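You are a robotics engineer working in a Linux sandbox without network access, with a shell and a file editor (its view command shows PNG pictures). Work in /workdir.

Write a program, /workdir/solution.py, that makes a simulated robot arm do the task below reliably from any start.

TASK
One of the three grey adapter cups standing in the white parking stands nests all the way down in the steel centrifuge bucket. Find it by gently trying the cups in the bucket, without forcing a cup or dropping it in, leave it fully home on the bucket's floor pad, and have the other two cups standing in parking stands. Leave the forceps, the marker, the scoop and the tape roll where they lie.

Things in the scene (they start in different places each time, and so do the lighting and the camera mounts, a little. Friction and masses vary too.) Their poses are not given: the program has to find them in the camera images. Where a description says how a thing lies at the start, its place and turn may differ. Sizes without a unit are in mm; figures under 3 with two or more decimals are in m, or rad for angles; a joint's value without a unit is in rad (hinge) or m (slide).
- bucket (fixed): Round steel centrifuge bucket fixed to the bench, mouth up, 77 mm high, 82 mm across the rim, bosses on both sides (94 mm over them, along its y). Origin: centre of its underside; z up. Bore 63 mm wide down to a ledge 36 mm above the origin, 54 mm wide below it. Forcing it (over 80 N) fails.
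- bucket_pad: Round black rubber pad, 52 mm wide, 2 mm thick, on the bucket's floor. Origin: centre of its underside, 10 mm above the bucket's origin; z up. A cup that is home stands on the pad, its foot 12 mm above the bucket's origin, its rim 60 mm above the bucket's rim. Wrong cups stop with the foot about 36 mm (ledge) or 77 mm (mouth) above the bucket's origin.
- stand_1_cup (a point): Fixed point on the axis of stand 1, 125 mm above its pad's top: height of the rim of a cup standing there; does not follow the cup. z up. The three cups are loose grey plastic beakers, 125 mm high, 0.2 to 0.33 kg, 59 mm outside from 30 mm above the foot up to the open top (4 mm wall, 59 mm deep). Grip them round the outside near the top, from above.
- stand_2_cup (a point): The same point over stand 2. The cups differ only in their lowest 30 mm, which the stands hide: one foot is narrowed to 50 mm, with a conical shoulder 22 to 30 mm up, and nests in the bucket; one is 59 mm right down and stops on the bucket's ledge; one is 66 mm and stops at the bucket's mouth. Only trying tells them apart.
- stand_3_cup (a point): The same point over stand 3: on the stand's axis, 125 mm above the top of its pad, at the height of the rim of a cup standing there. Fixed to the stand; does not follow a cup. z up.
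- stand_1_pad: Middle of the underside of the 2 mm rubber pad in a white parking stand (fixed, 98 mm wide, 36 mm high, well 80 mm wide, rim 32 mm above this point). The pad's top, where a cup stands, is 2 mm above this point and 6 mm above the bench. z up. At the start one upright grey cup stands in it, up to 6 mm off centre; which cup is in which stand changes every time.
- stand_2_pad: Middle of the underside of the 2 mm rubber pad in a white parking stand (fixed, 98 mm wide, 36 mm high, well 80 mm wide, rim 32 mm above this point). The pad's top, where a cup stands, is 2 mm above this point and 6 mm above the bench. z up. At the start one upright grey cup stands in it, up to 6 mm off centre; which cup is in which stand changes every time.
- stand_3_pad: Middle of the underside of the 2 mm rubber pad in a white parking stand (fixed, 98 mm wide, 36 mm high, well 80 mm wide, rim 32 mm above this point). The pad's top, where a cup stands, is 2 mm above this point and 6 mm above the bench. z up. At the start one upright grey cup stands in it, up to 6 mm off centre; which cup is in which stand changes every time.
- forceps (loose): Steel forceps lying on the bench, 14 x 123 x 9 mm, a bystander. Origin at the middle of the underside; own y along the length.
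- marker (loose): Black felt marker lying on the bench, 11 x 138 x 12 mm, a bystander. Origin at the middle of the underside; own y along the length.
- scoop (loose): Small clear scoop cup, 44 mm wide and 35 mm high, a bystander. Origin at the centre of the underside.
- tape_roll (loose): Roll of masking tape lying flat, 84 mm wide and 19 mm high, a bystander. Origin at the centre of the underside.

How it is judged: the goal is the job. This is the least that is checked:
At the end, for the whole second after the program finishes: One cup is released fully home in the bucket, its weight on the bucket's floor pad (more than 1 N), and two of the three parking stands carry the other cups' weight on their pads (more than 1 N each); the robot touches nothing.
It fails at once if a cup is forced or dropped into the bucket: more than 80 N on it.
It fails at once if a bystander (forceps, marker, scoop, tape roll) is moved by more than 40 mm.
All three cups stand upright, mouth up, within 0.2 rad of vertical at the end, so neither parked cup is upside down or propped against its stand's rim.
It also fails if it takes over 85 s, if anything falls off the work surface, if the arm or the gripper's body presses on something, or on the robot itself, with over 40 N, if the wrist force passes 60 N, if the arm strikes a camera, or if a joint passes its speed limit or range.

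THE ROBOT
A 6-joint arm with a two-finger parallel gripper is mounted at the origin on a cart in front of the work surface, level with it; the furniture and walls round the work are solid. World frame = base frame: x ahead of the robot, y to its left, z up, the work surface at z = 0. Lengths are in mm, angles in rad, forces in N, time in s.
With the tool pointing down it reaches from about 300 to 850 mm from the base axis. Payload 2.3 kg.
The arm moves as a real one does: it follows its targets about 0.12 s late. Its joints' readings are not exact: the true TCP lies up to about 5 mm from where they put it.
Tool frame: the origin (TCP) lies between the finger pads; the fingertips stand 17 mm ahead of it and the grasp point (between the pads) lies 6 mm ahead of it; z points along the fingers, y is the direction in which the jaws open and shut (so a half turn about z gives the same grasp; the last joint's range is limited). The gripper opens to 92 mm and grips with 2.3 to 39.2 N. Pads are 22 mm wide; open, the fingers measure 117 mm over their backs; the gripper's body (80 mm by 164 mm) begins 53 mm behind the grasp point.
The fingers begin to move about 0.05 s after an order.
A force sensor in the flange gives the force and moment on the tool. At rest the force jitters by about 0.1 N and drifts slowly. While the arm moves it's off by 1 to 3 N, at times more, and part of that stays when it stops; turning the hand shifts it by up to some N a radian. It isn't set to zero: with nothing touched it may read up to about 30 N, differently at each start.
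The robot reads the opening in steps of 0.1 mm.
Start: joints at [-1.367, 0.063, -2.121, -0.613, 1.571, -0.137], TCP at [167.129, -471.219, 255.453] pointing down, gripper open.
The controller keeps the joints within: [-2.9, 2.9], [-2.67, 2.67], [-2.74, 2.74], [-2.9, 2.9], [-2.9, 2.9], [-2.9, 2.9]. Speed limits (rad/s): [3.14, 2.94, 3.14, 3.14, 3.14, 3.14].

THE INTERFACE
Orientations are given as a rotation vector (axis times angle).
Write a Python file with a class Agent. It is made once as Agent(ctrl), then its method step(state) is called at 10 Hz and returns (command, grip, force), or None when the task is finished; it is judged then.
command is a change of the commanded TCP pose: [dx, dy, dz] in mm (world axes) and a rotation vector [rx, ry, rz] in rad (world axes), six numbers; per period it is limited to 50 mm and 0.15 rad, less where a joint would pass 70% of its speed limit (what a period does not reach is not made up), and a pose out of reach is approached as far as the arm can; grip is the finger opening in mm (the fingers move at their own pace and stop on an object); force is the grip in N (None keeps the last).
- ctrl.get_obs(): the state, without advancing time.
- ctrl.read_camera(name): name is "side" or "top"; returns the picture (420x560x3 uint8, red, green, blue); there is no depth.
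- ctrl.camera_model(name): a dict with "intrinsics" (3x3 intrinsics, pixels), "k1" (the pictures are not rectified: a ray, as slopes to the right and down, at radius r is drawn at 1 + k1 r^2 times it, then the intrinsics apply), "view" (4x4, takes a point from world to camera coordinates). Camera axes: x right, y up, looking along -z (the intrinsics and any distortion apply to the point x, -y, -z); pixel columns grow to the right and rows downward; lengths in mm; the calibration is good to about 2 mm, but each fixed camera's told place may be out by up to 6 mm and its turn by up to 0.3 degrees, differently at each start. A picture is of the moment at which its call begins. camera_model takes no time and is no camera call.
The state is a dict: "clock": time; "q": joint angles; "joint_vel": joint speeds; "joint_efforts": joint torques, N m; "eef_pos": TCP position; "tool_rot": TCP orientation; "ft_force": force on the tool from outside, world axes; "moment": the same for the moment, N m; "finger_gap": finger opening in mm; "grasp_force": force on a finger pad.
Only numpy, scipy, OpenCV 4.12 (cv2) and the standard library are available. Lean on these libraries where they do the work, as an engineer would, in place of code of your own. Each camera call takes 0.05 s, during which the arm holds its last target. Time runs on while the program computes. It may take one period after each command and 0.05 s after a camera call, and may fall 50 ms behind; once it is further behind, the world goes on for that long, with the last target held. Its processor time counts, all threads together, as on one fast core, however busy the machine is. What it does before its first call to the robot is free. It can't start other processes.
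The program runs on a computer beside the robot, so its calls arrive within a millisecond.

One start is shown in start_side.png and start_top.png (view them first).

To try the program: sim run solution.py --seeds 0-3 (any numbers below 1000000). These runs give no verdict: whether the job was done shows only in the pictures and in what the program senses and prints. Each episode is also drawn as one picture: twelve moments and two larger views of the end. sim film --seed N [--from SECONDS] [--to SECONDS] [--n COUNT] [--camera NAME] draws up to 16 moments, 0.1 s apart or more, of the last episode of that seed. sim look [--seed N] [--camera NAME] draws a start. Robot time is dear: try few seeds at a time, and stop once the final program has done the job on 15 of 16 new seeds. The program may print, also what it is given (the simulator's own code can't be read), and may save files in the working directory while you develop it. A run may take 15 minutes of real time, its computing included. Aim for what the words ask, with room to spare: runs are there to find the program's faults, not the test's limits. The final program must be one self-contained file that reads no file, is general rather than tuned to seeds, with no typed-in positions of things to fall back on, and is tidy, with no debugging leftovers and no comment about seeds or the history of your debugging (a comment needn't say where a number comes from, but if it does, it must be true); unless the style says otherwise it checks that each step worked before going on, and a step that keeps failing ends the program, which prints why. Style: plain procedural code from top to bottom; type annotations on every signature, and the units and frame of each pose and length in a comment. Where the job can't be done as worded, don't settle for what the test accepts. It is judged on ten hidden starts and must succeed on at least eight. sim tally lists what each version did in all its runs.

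View /workdir/start_side.png

View /workdir/start_top.png

```bash
cd /workdir; ls -la; sim --help; sim run --help; sim look --help; sim film --help; nproc; python3 -V
```

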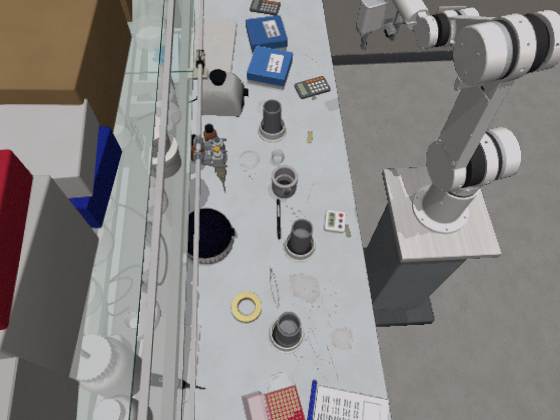

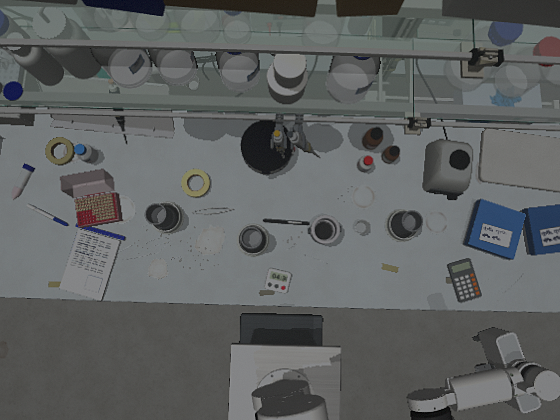

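```text
total 660
drwxr-xr-x  3 agent agent   4096 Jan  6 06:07 .
drwxr-xr-x 23 root  root    4096 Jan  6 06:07 ..
drwxr-xr-x  2 agent agent   4096 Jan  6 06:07 pics
-rw-r--r--  1 agent agent 331249 Jan  1  1970 start_side.png
-rw-r--r--  1 agent agent 328006 Jan  1  1970 start_top.png
usage: sim [-h] {run,look,film,tally} ...

positional arguments:
  {run,look,film,tally}

options:
  -h, --help            show this help message and exit
usage: sim run [-h] [--seeds SEEDS] [--film] program

positional arguments:
  program

options:
  -h, --help     show this help message and exit
  --seeds SEEDS
  --film
usage: sim look [-h] [--seed SEED] [--camera CAMERA]

options:
  -h, --help       show this help message and exit
  --seed SEED
  --camera CAMERA
usage: sim film [-h] [--seed SEED] [--from START] [--to STOP] [--n N]
                [--camera CAMERA]

options:
  -h, --help       show this help message and exit
  --seed SEED
  --from START
  --to STOP
  --n N
  --camera CAMERA
4
Python 3.13.15
```

```bash
cd /workdir; mkdir -p data; cat > grab.py <<'E'
import numpy as np, cv2, pickle, time
class Agent:
    def __init__(s, ctrl): s.c=ctrl
    def step(s, st):
        d={n:(s.c.read_camera(n), s.c.camera_model(n)) for n in ('side','top')}
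        d['st']=st
        d['top2']=s.c.read_camera('top')
        pickle.dump(d,open('/workdir/data/g_%d.pkl'%time.time_ns(),'wb'))
        print(d['side'][1],d['top'][1],st)
        return None
E
sim run grab.py --seeds 0-1; ls data pics; sim look --seed 2; sim look --seed 3 --camera top; sim tally; python3 -c "import cv2,scipy,matplotlib"
```

```text
seed 0: ran (1.45 s)
  peaks (forces smoothed over 0.04 s; joint_speed as a share of its limit): {'wrist_N': 0.02, 'joint_speed': 0.0}
  printed:
    {'intrinsics': array([[459.11640812,   0.        , 275.16801701],
           [  0.        , 459.11640812, 203.87329676],
           [  0.        ,   0.        ,   1.        ]]), 'k1': 0.03285304527018045, 'view': array([[-9.98087551e-01,  6.16712932e-02, -4.22987724e-03,
             5.16093453e+02],
           [-5.62999112e-02, -8.78635578e-01,  4.74162252e-01,
            -6.81212944e+00],
           [ 2.55256787e-02,  4.73493583e-01,  8.80427320e-01,
            -1.43073017e+03],
           [ 0.00000000e+00,  0.00000000e+00,  0.00000000e+00,
             1.00000000e+00]])} {'intrinsics': array([[483.16778326,   0.        , 279.19275298],
           [  0.        , 483.16778326, 203.76697091],
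           [  0.        ,   0.        ,   1.        ]]), 'k1': -0.04131658781709443, 'view': array([[ 2.65203849e-03, -9.99994671e-01,  1.90409564e-03,
             4.17174610e+01],
           [ 9.92806687e-01,  2.86088597e-03,  1.19694188e-01,
            -5.47263021e+02],
           [-1.19698997e-01,  1.57296529e-03,  9.92808983e-01,
            -1.35157925e+03],
           [ 0.00000000e+00,  0.00000000e+00,  0.00000000e+00,
             1.00000000e+00]])} {'clock': 0.0, 'q': array([-1.3670014 ,  0.06341926, -2.12153796, -0.61256353,  1.57080038,
           -0.1370036 ]), 'joint_vel': array([ 2.38462883e-04, -2.37633112e-04, -2.06469413e-04, -5.62585344e-05,
           -7.04669339e-04,  7.94649741e-05]), 'joint_efforts': array([ 2.72058976e-03, -1.82320313e+01,  1.37253374e+01, -3.70486382e+00,
           -1.68869126e-03,  2.25256272e-03]), 'eef_pos': array([ 167.0359993 , -470.77321425,  254.9136899 ]), 'tool_rot': array([-2.56507736e+00,  1.81193426e+00,  1.82749347e-03]), 'ft_force': array([ 3.22968203,  5.5950979 , -9.33272632]), 'moment': array([ 0.18616534, -0.01971928,  0.05337391]), 'grasp_force': 0.0, 'finger_gap': 91.866}
seed 1: ran (1.45 s)
  peaks (forces smoothed over 0.04 s; joint_speed as a share of its limit): {'wrist_N': 0.02, 'joint_speed': 0.0}
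  printed:
    {'intrinsics': array([[459.11640812,   0.        , 275.16801701],
           [  0.        , 459.11640812, 203.87329676],
           [  0.        ,   0.        ,   1.        ]]), 'k1': 0.03285304527018045, 'view': array([[-9.96177127e-01,  8.72924265e-02, -3.34130086e-03,
             5.14685128e+02],
           [-7.85294335e-02, -8.78108496e-01,  4.71973089e-01,
             2.68695869e+00],
           [ 3.82656515e-02,  4.70431187e-01,  8.81606623e-01,
            -1.46076264e+03],
           [ 0.00000000e+00,  0.00000000e+00,  0.00000000e+00,
             1.00000000e+00]])} {'intrinsics': array([[483.16778326,   0.        , 279.19275298],
           [  0.        , 483.16778326, 203.76697091],
           [  0.        ,   0.        ,   1.        ]]), 'k1': -0.04131658781709443, 'view': array([[-1.92351818e-02, -9.99803637e-01,  4.76405254e-03,
             3.53610834e+01],
           [ 9.95270113e-01, -1.86937117e-02,  9.53307274e-02,
            -5.12487252e+02],
           [-9.52229501e-02,  6.57522298e-03,  9.95434255e-01,
            -1.36032461e+03],
           [ 0.00000000e+00,  0.00000000e+00,  0.00000000e+00,
             1.00000000e+00]])} {'clock': 0.0, 'q': array([-1.36699969,  0.06342083, -2.12154035, -0.61256523,  1.57080087,
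           -0.13699909]), 'joint_vel': array([-1.80284461e-04,  5.75545609e-05, -1.17157824e-04,  1.70560926e-04,
            4.60573811e-04,  6.07827959e-04]), 'joint_efforts': array([ 3.94971357e-03, -1.82394638e+01,  1.37281427e+01, -3.70402208e+00,
            4.57465014e-03,  5.26357991e-03]), 'eef_pos': array([ 167.03677573, -470.77230991,  254.91215049]), 'tool_rot': array([-2.56507328e+00,  1.81193677e+00,  1.82955688e-03]), 'ft_force': array([ 0.66402547, -5.77056796, -2.41834954]), 'moment': array([0.01848975, 0.00374287, 0.00846374]), 'grasp_force': 0.0, 'finger_gap': 91.866}
2 run
data:
g_1799215680558982980.pkl
g_1799215680675839793.pkl

pics:
picture: /workdir/pics/look_1.png
picture: /workdir/pics/look_2.png
version 1, grab.py: 2 runs, on seeds 0-1; peak wrist force 0 N, highest fall 0 mm
The program as it stands hasn't run.
Traceback (most recent call last):
  File "<string>", line 1, in <module>
    import cv2,scipy,matplotlib
ModuleNotFoundError: No module named 'matplotlib'
```

```bash
cd /workdir; sim run grab.py --seeds 2-11 | grep seed; cat > v.py <<'E'
import pickle,glob,cv2,numpy as np
fs=sorted(glob.glob('data/g_*.pkl'))
def proj(m,P):
    c=P@m['view'][:3,:3].T+m['view'][:3,3]
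    s=np.stack([c[...,0],-c[...,1]],-1)/-c[...,2:3]
    s=s*(1+m['k1']*(s**2).sum(-1,keepdims=True))
    K=m['intrinsics'];return s*K[0,0]+K[:2,2]
if __name__=='__main__':
  T=[];S=[]
  for f in fs:
    d=pickle.load(open(f,'rb'))
    print([np.linalg.inv(d[n][1]['view'])[:3,3].round() for n in('top','side')], (d['top'][0].astype(int)-d['top2']).std())
    T.append(cv2.resize(d['top'][0][150:300,110:460,::-1],None,fx=2,fy=2,interpolation=cv2.INTER_CUBIC))
    S.append(cv2.resize(d['side'][0][70:390,200:380,::-1],None,fx=1.7,fy=1.7,interpolation=cv2.INTER_CUBIC))
  cv2.imwrite('pics/T.png',np.vstack([np.hstack(T[i:i+2]) for i in range(0,12,2)]))
  cv2.imwrite('pics/S.png',np.vstack([np.hstack(S[i:i+6]) for i in range(0,12,6)]))
E
python3 v.py
```

View /workdir/pics/T.png

View /workdir/pics/S.png

```text
seed 2: ran (1.45 s)
seed 3: ran (1.45 s)
seed 4: ran (1.45 s)
seed 5: ran (1.45 s)
seed 6: ran (1.45 s)
seed 7: ran (1.45 s)
seed 8: ran (1.45 s)
seed 9: ran (1.45 s)
seed 10: ran (1.45 s)
seed 11: ran (1.45 s)
[array([ 381.,   45., 1407.]), array([ 551.,  640., 1265.])] 1.4338886856866293
[array([ 381.,   35., 1403.]), array([ 569.,  645., 1288.])] 1.4455413590485588
[array([ 367.,   27., 1432.]), array([ 574.,  640., 1283.])] 1.4483571064502885
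[array([ 383.,   27., 1427.]), array([ 551.,  637., 1280.])] 1.4480801526272138
[array([ 383.,   33., 1399.]), array([ 558.,  646., 1289.])] 1.4779560578049409
[array([ 358.,   33., 1429.]), array([ 580.,  634., 1274.])] 1.4937030844952774
[array([ 366.,   14., 1430.]), array([ 554.,  635., 1289.])] 1.4478445121363301
[array([ 383.,   44., 1400.]), array([ 553.,  621., 1259.])] 1.5180610139993511
[array([ 357.,   40., 1421.]), array([ 580.,  648., 1282.])] 1.4655143220960904
[array([ 355.,   28., 1427.]), array([ 570.,  620., 1272.])] 1.4435857781526957
[array([ 370.,   29., 1433.]), array([ 566.,  660., 1265.])] 1.38917923810906
[array([ 359.,   32., 1401.]), array([ 557.,  637., 1270.])] 1.44915038675938
```

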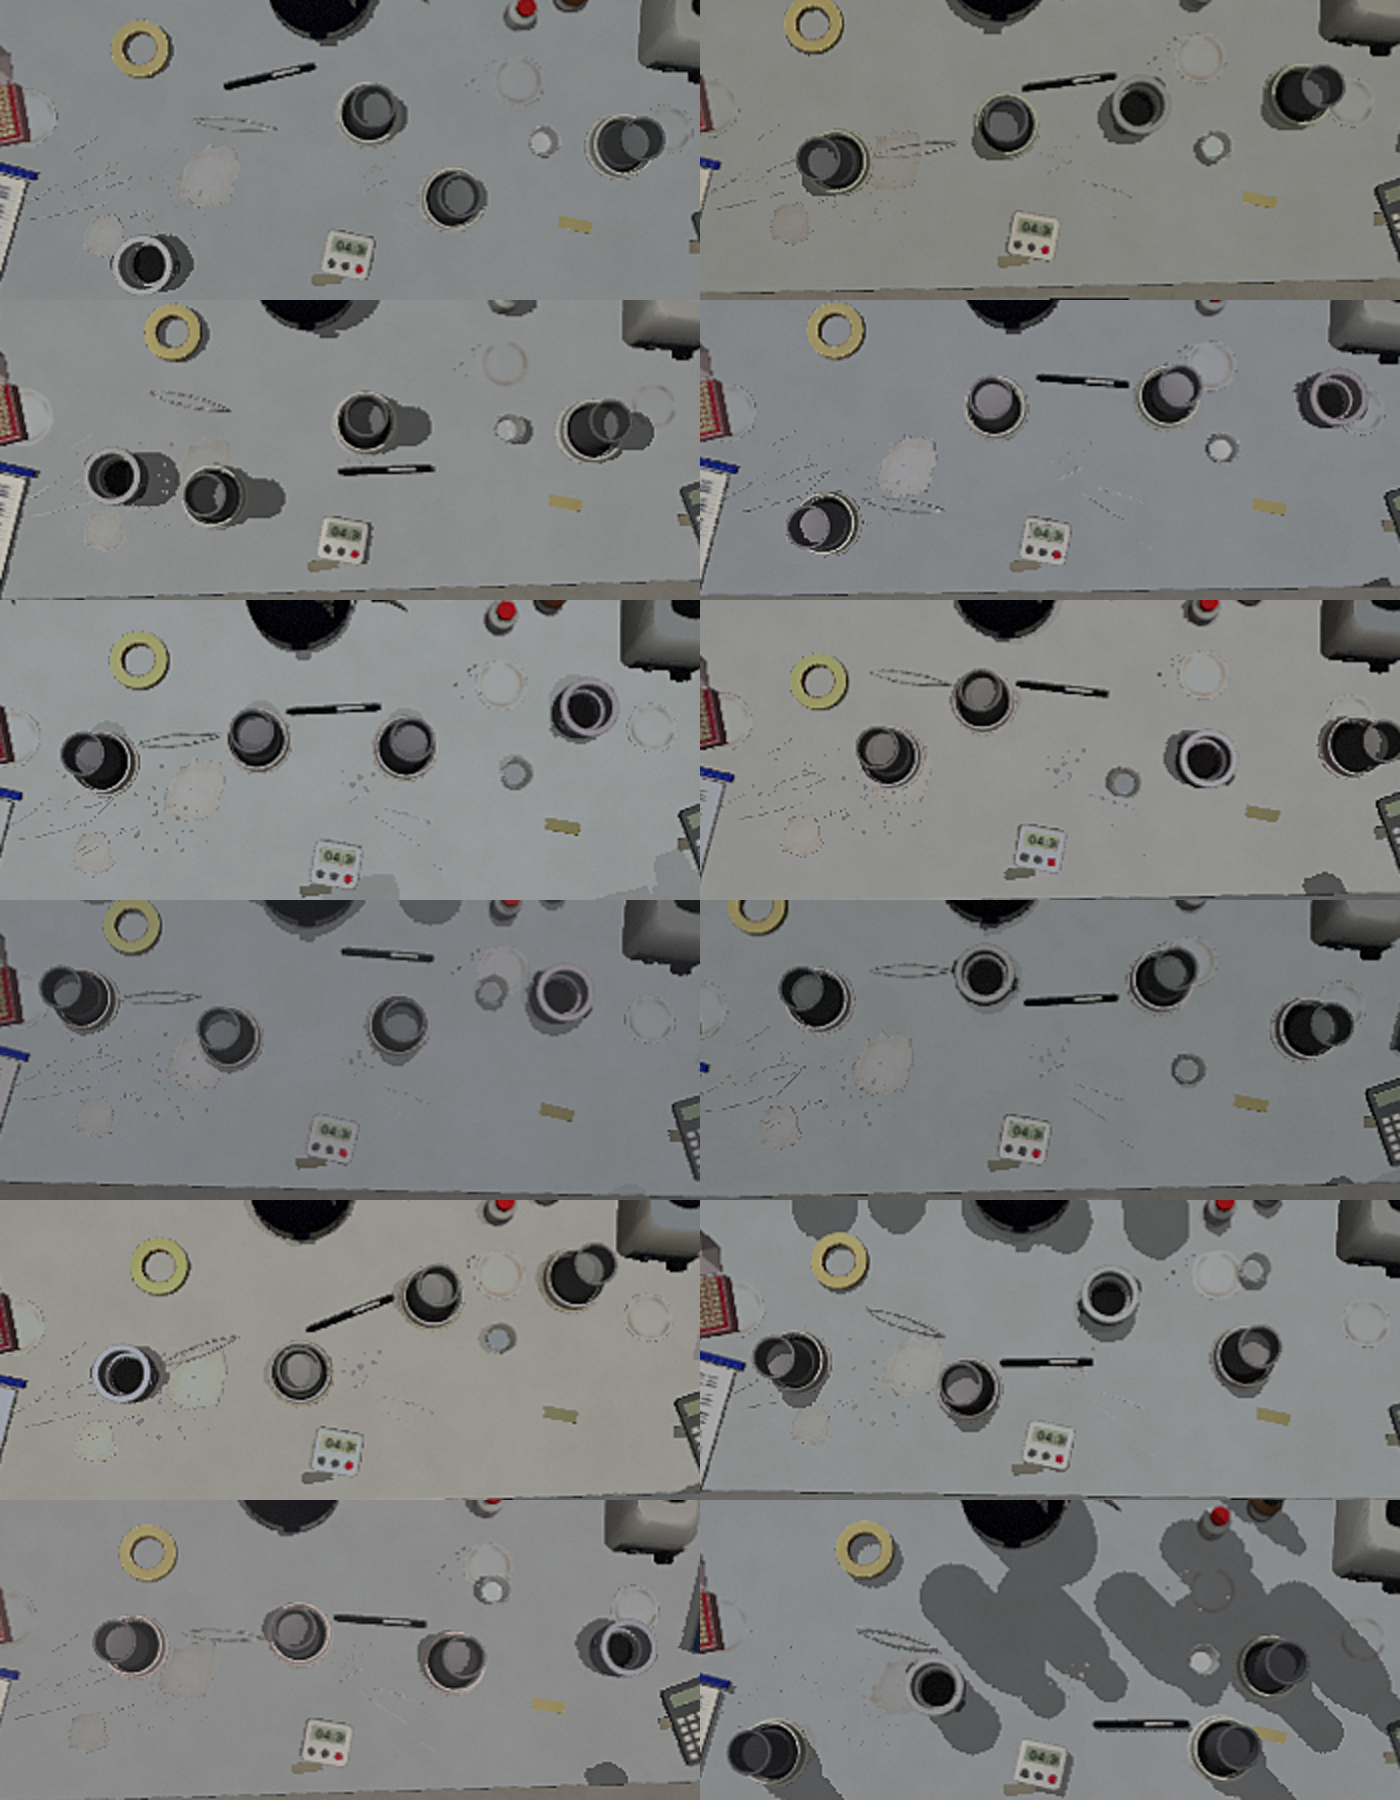

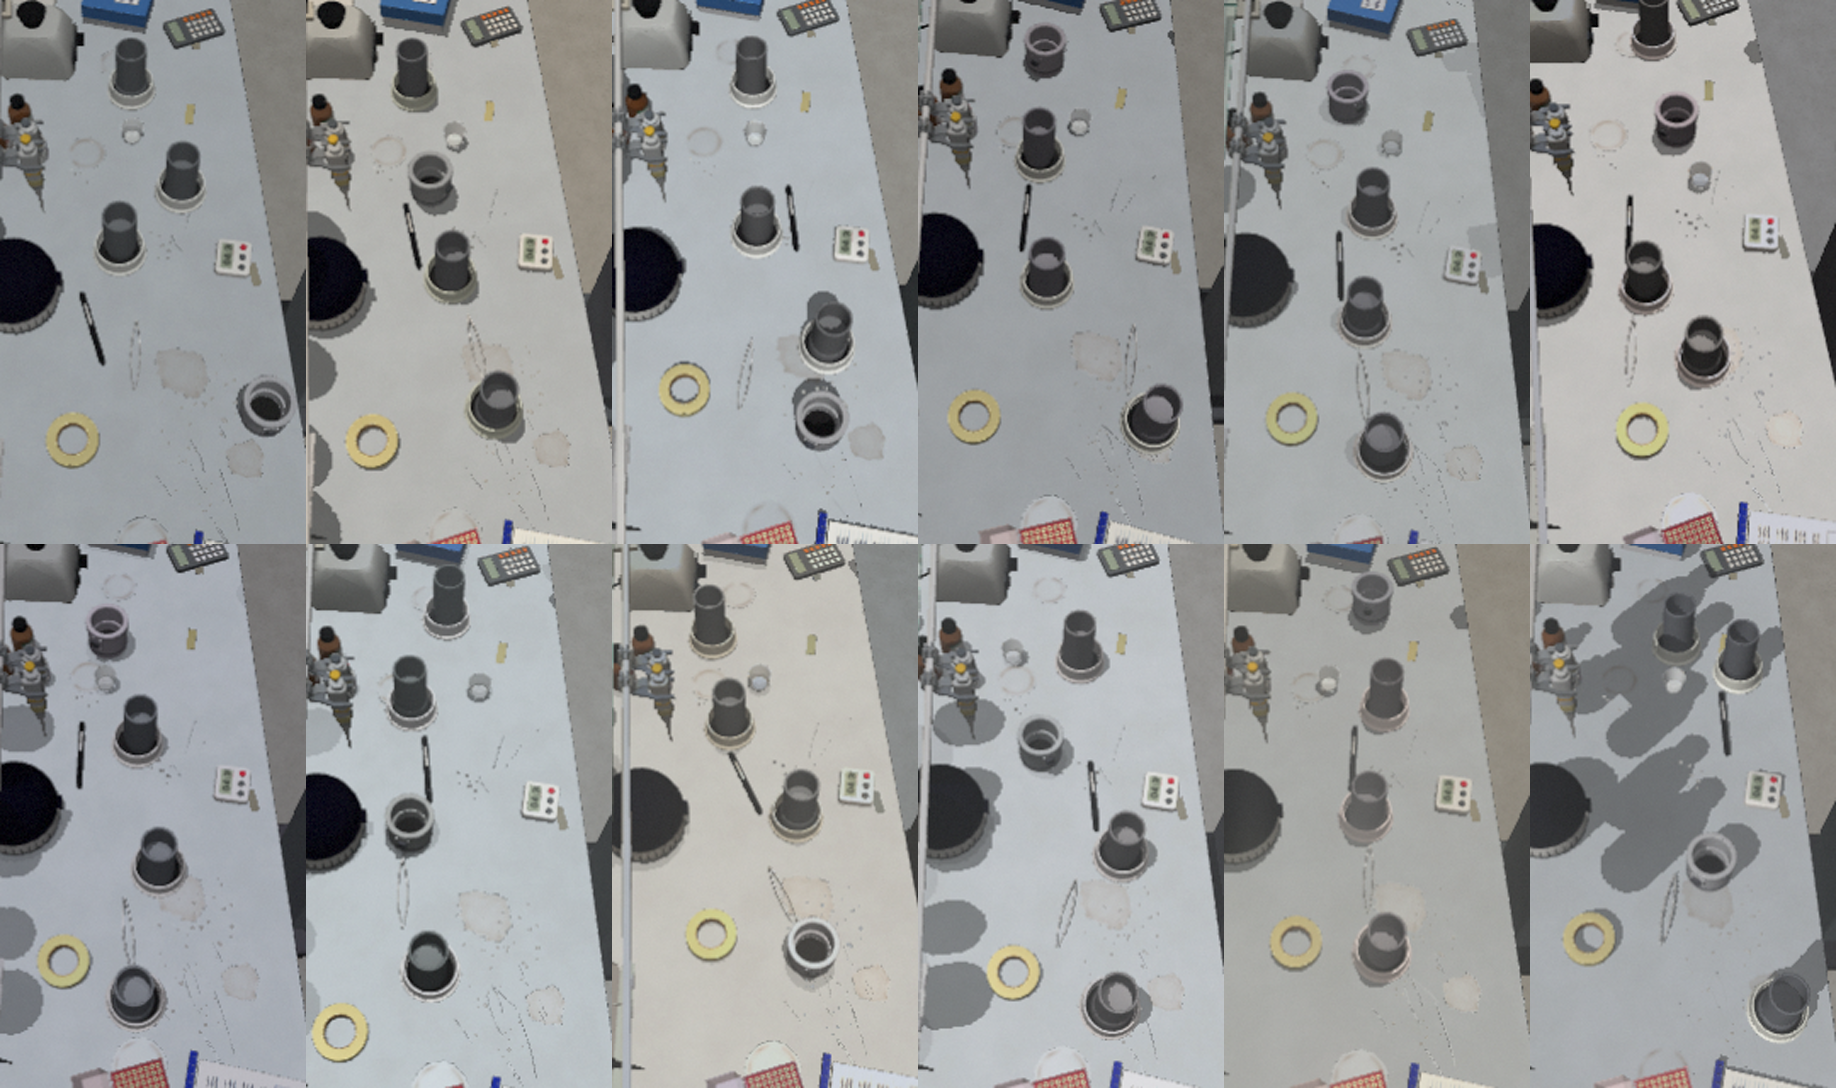

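```bash
cd /workdir; cat > v2.py <<'E'
from v import *
def ortho(d,n,z,xr=(330,720),yr=(-480,480),s=1.5):
    X,Y=np.meshgrid(np.arange(xr[1],xr[0],-1/s),np.arange(yr[1],yr[0],-1/s),indexing='ij')
    uv=proj(d[n][1],np.stack([X,Y,X*0+z],-1)).astype('f4')
    return cv2.remap(d[n][0][...,::-1],uv[...,0],uv[...,1],cv2.INTER_CUBIC)
d=pickle.load(open(fs[1],'rb'))
cv2.imwrite('pics/a.png',np.vstack([cv2.resize(d['top'][0][170:260,145:450,::-1],None,fx=6,fy=6,interpolation=cv2.INTER_NEAREST),
 cv2.resize(np.rot90(d['side'][0][80:385,235:325,::-1],-1),None,fx=6,fy=6,interpolation=cv2.INTER_NEAREST)]))
cv2.imwrite('pics/b.png',np.hstack([cv2.resize(d[n][0][...,::-1],None,fx=1.8,fy=1.8,interpolation=cv2.INTER_CUBIC) for n in('top','side')]))
E
python3 v2.py
```

View /workdir/pics/a.png

View /workdir/pics/b.png

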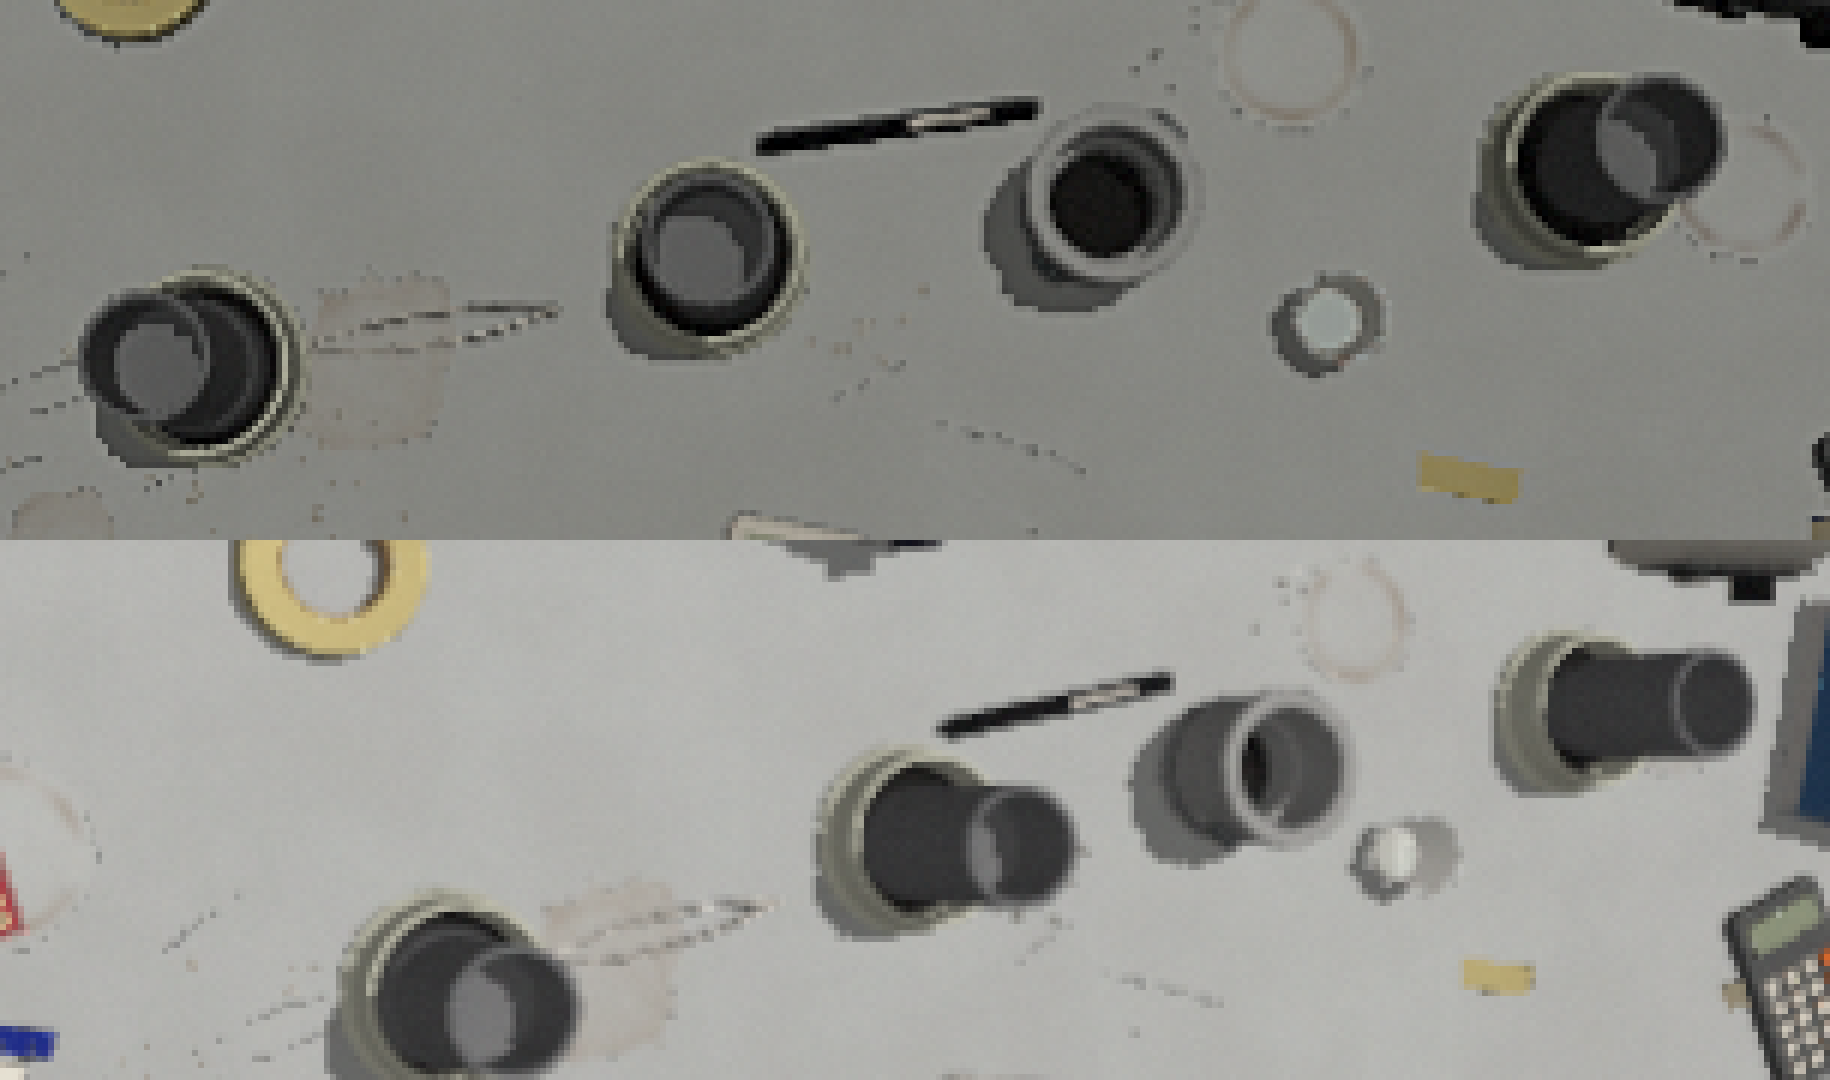

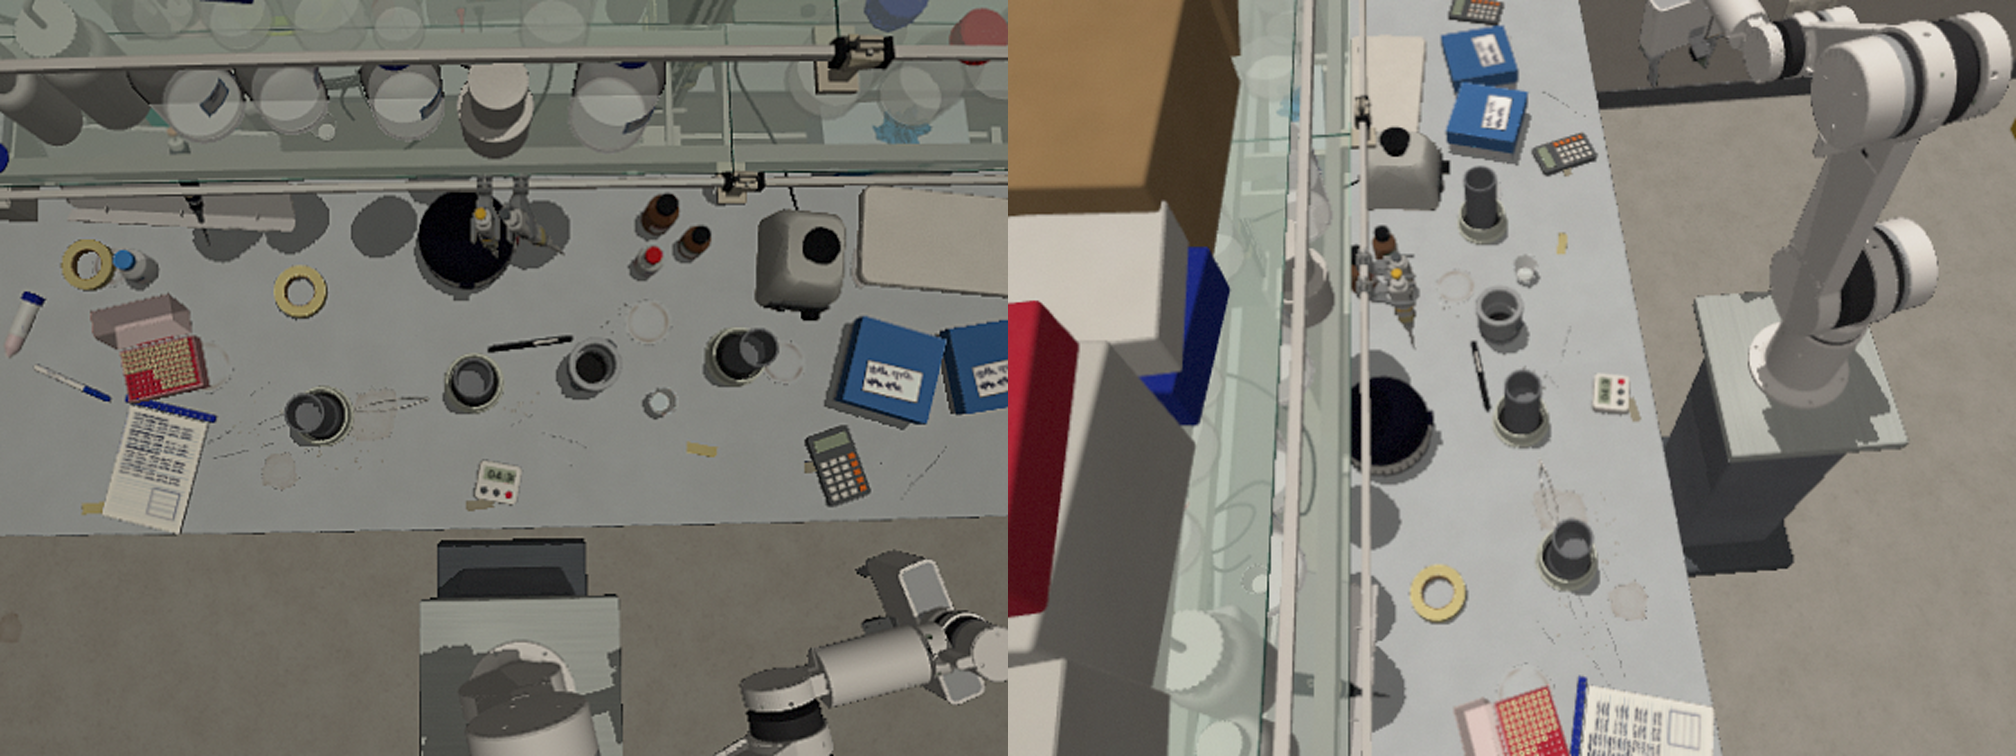

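```bash
cd /workdir; cat > v3.py <<'E'
from v import *
from scipy.optimize import least_squares
d=pickle.load(open(fs[1],'rb'))
for nm,t,s in [('tip',(563,250),(1412,345)),('tip2',(490,255),(1412,345)),('yellow',(481,214),(1397,273)),('bracket',(742,182),(1362,107)),('knob',(821,244),(1395,142)),('red',(653,256),(1385,260))]:
    t=np.array(t)/1.8;s=(np.array(s)-[1008,0])/1.8
    r=least_squares(lambda P:np.r_[proj(d['top'][1],P)-t,proj(d['side'][1],P)-s],[600,0,100.]);print(nm,r.x.round(),r.fun.round(1))
E
python3 v3.py
cat > vis.py <<'E'
from v import *
import time
from scipy import ndimage
from scipy.optimize import minimize
STEP=3.
XS=np.arange(270,760,STEP);YS=np.arange(-560,560,STEP)
def ortho(img,m,z):
    X,Y=np.meshgrid(XS,YS,indexing='ij')
    uv=proj(m,np.stack([X,Y,X*0+z],-1)).astype('f4')
    return cv2.remap(img,uv[...,0],uv[...,1],cv2.INTER_LINEAR)
def ring(img,m,z,r,soft=0.03):
    o=ortho(img,m,z)
    gx=cv2.Sobel(o,-1,0,1)/8;gy=cv2.Sobel(o,-1,1,0)/8
    n=np.sqrt(gx**2+gy**2+soft**2)
    k=np.arange(-20,21)*STEP;a,b=np.meshgrid(k,k,indexing='ij');R=np.hypot(a,b)+1e-6
    w=np.exp(-.5*((R-r)/1.5)**2);w/=w.sum()
    return cv2.filter2D(gx/n,-1,w*a/R)+cv2.filter2D(gy/n,-1,w*b/R)
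def peaks(s,n):
    s=s.copy();o=[]
    for _ in range(n):
        i,j=np.unravel_index(s.argmax(),s.shape);o.append((XS[i],YS[j],s[i,j]))
        s[max(i-20,0):i+20,max(j-20,0):j+20]=-9
    return np.array(o)
def grey(im): return np.log(im.astype('f4').mean(2)+20)
if __name__=='__main__':
  np.set_printoptions(suppress=True,precision=2,linewidth=200)
  for f in fs:
    d=pickle.load(open(f,'rb'));t=time.time()
    C=[];B=[]
    for n in('top','side'):
        g=grey(d[n][0]);m=d[n][1]
        cup=ring(g,m,131,30.5)-ring(g,m,131,31.5)*0
        st=ring(g,m,36,40)
        cup=ring(g,m,131,24.5)+np.abs(ring(g,m,131,30))
        C.append(ndimage.maximum_filter(ndimage.maximum_filter(cup,5)/2+st,7))
        b=ring(g,m,77,31.5)+(ring(g,m,12,26) if n=='top' else 0)*0
        B.append(ndimage.maximum_filter(b,7))
    print(time.time()-t);print(peaks(C[0]+C[1],5).ravel());print(peaks(B[0]+B[1],5).ravel())
E
python3 vis.py
```

```text
tip [680. -69.  65.] [-0.9  4.  -4.3 -1.1]
tip2 [649.  40. 243.] [ 0.4 -1.5  1.6  0.4]
yellow [650.  49. 439.] [ 0.2 -0.9  1.   0.3]
bracket [ 691. -257.  416.] [ 0.3 -1.6  1.9  0.6]
knob [ 676. -451.  143.] [-0.  0. -0. -0.]
red [ 686. -211.  101.] [ 1.2 -5.3  6.   1.6]
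0.296877384185791
[ 486.   -368.      2.62  411.   -122.      2.45  531.     -2.      2.35  318.    301.      2.03  699.     25.      1.61]
[ 315.    307.      1.91  687.   -494.      1.86  489.   -383.      1.12  411.   -137.      1.11  600.   -449.      1.06]
0.27756619453430176
[ 501.   -104.      2.8   519.   -362.      2.58  483.     64.      2.43  435.    295.      2.1   699.    127.      1.52]
[ 504.   -125.      1.92  681.   -485.      1.16  519.   -323.      1.1   708.   -281.      1.08  597.   -458.      1.04]
0.20583033561706543
[ 486.   -338.      2.52  402.    217.      2.48  435.    355.      2.35  504.     -5.      2.34  645.    268.      1.63]
[ 435.    352.      1.9   690.   -491.      1.85  711.   -278.      1.25  609.   -449.      1.09  483.   -386.      1.07]
0.26723194122314453
[ 534.   -167.      2.52  525.   -383.      2.26  522.     88.      2.17  357.    334.      1.96  579.   -452.      1.48]
[ 525.   -401.      1.9   687.   -500.      1.36  534.   -131.      1.1   351.    337.      1.07  741.   -227.      1.06]
0.3298182487487793
[ 489.    -83.      2.4   534.   -305.      2.3   480.    355.      2.12  507.    133.      2.08  579.   -455.      1.62]
[ 537.   -335.      1.92  678.   -491.      1.47  696.   -284.      1.05  492.    -53.      1.04  507.    127.      1.03]
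0.2912259101867676
[ 459.   -185.      2.72  468.   -446.      2.33  465.    241.      2.26  543.    100.      2.18  579.   -455.      1.64]
[ 450.   -218.      1.94  684.   -494.      1.47  471.   -401.      1.22  468.    241.      1.13  708.   -281.      1.1 ]
0.2820613384246826
[ 495.    -68.      2.48  543.   -275.      2.27  474.    178.      2.17  528.    406.      2.15  708.    139.      1.59]
[ 540.   -302.      1.93  690.   -497.      1.7   528.    400.      1.21  711.   -281.      1.11  600.   -455.      1.08]
0.324692964553833
[ 558.     94.      2.59  555.   -182.      2.5   480.   -392.      2.29  534.    316.      2.09  708.     37.      1.52]
[ 561.     76.      1.93  690.   -494.      1.58  480.   -350.      1.13  555.   -185.      1.11  711.   -281.      1.09]
0.22561264038085938
[ 549.   -128.      2.51  441.     70.      2.47  453.    319.      2.42  567.   -341.      2.15  576.   -461.      1.61]
[ 444.    319.      1.9   699.   -497.      1.2   567.   -299.      1.19  597.   -470.      1.05  546.   -101.      1.04]
0.2830073833465576
[ 465.   -254.      2.61  537.    -32.      2.58  414.    142.      2.22  450.    397.      2.1   714.   -224.      1.73]
[ 546.    -53.      1.92  693.   -491.      1.89  471.   -266.      1.14  708.   -275.      1.05  462.    415.      1.05]
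0.2554619312286377
[ 438.   -158.      2.81  459.   -365.      2.3   486.     67.      2.26  477.    307.      2.08  711.   -218.      1.45]
[ 450.   -401.      1.9   684.   -491.      1.62  711.   -278.      1.07  444.   -125.      1.    705.     28.      0.98]
0.21027445793151855
[ 360.   -242.      2.9   477.   -308.      2.77  345.    403.      2.67  441.    181.      2.32  624.    277.      1.78]
[ 441.    169.      1.86  690.   -494.      1.34  609.   -461.      1.2   330.    409.      1.1   705.   -290.      0.99]
```

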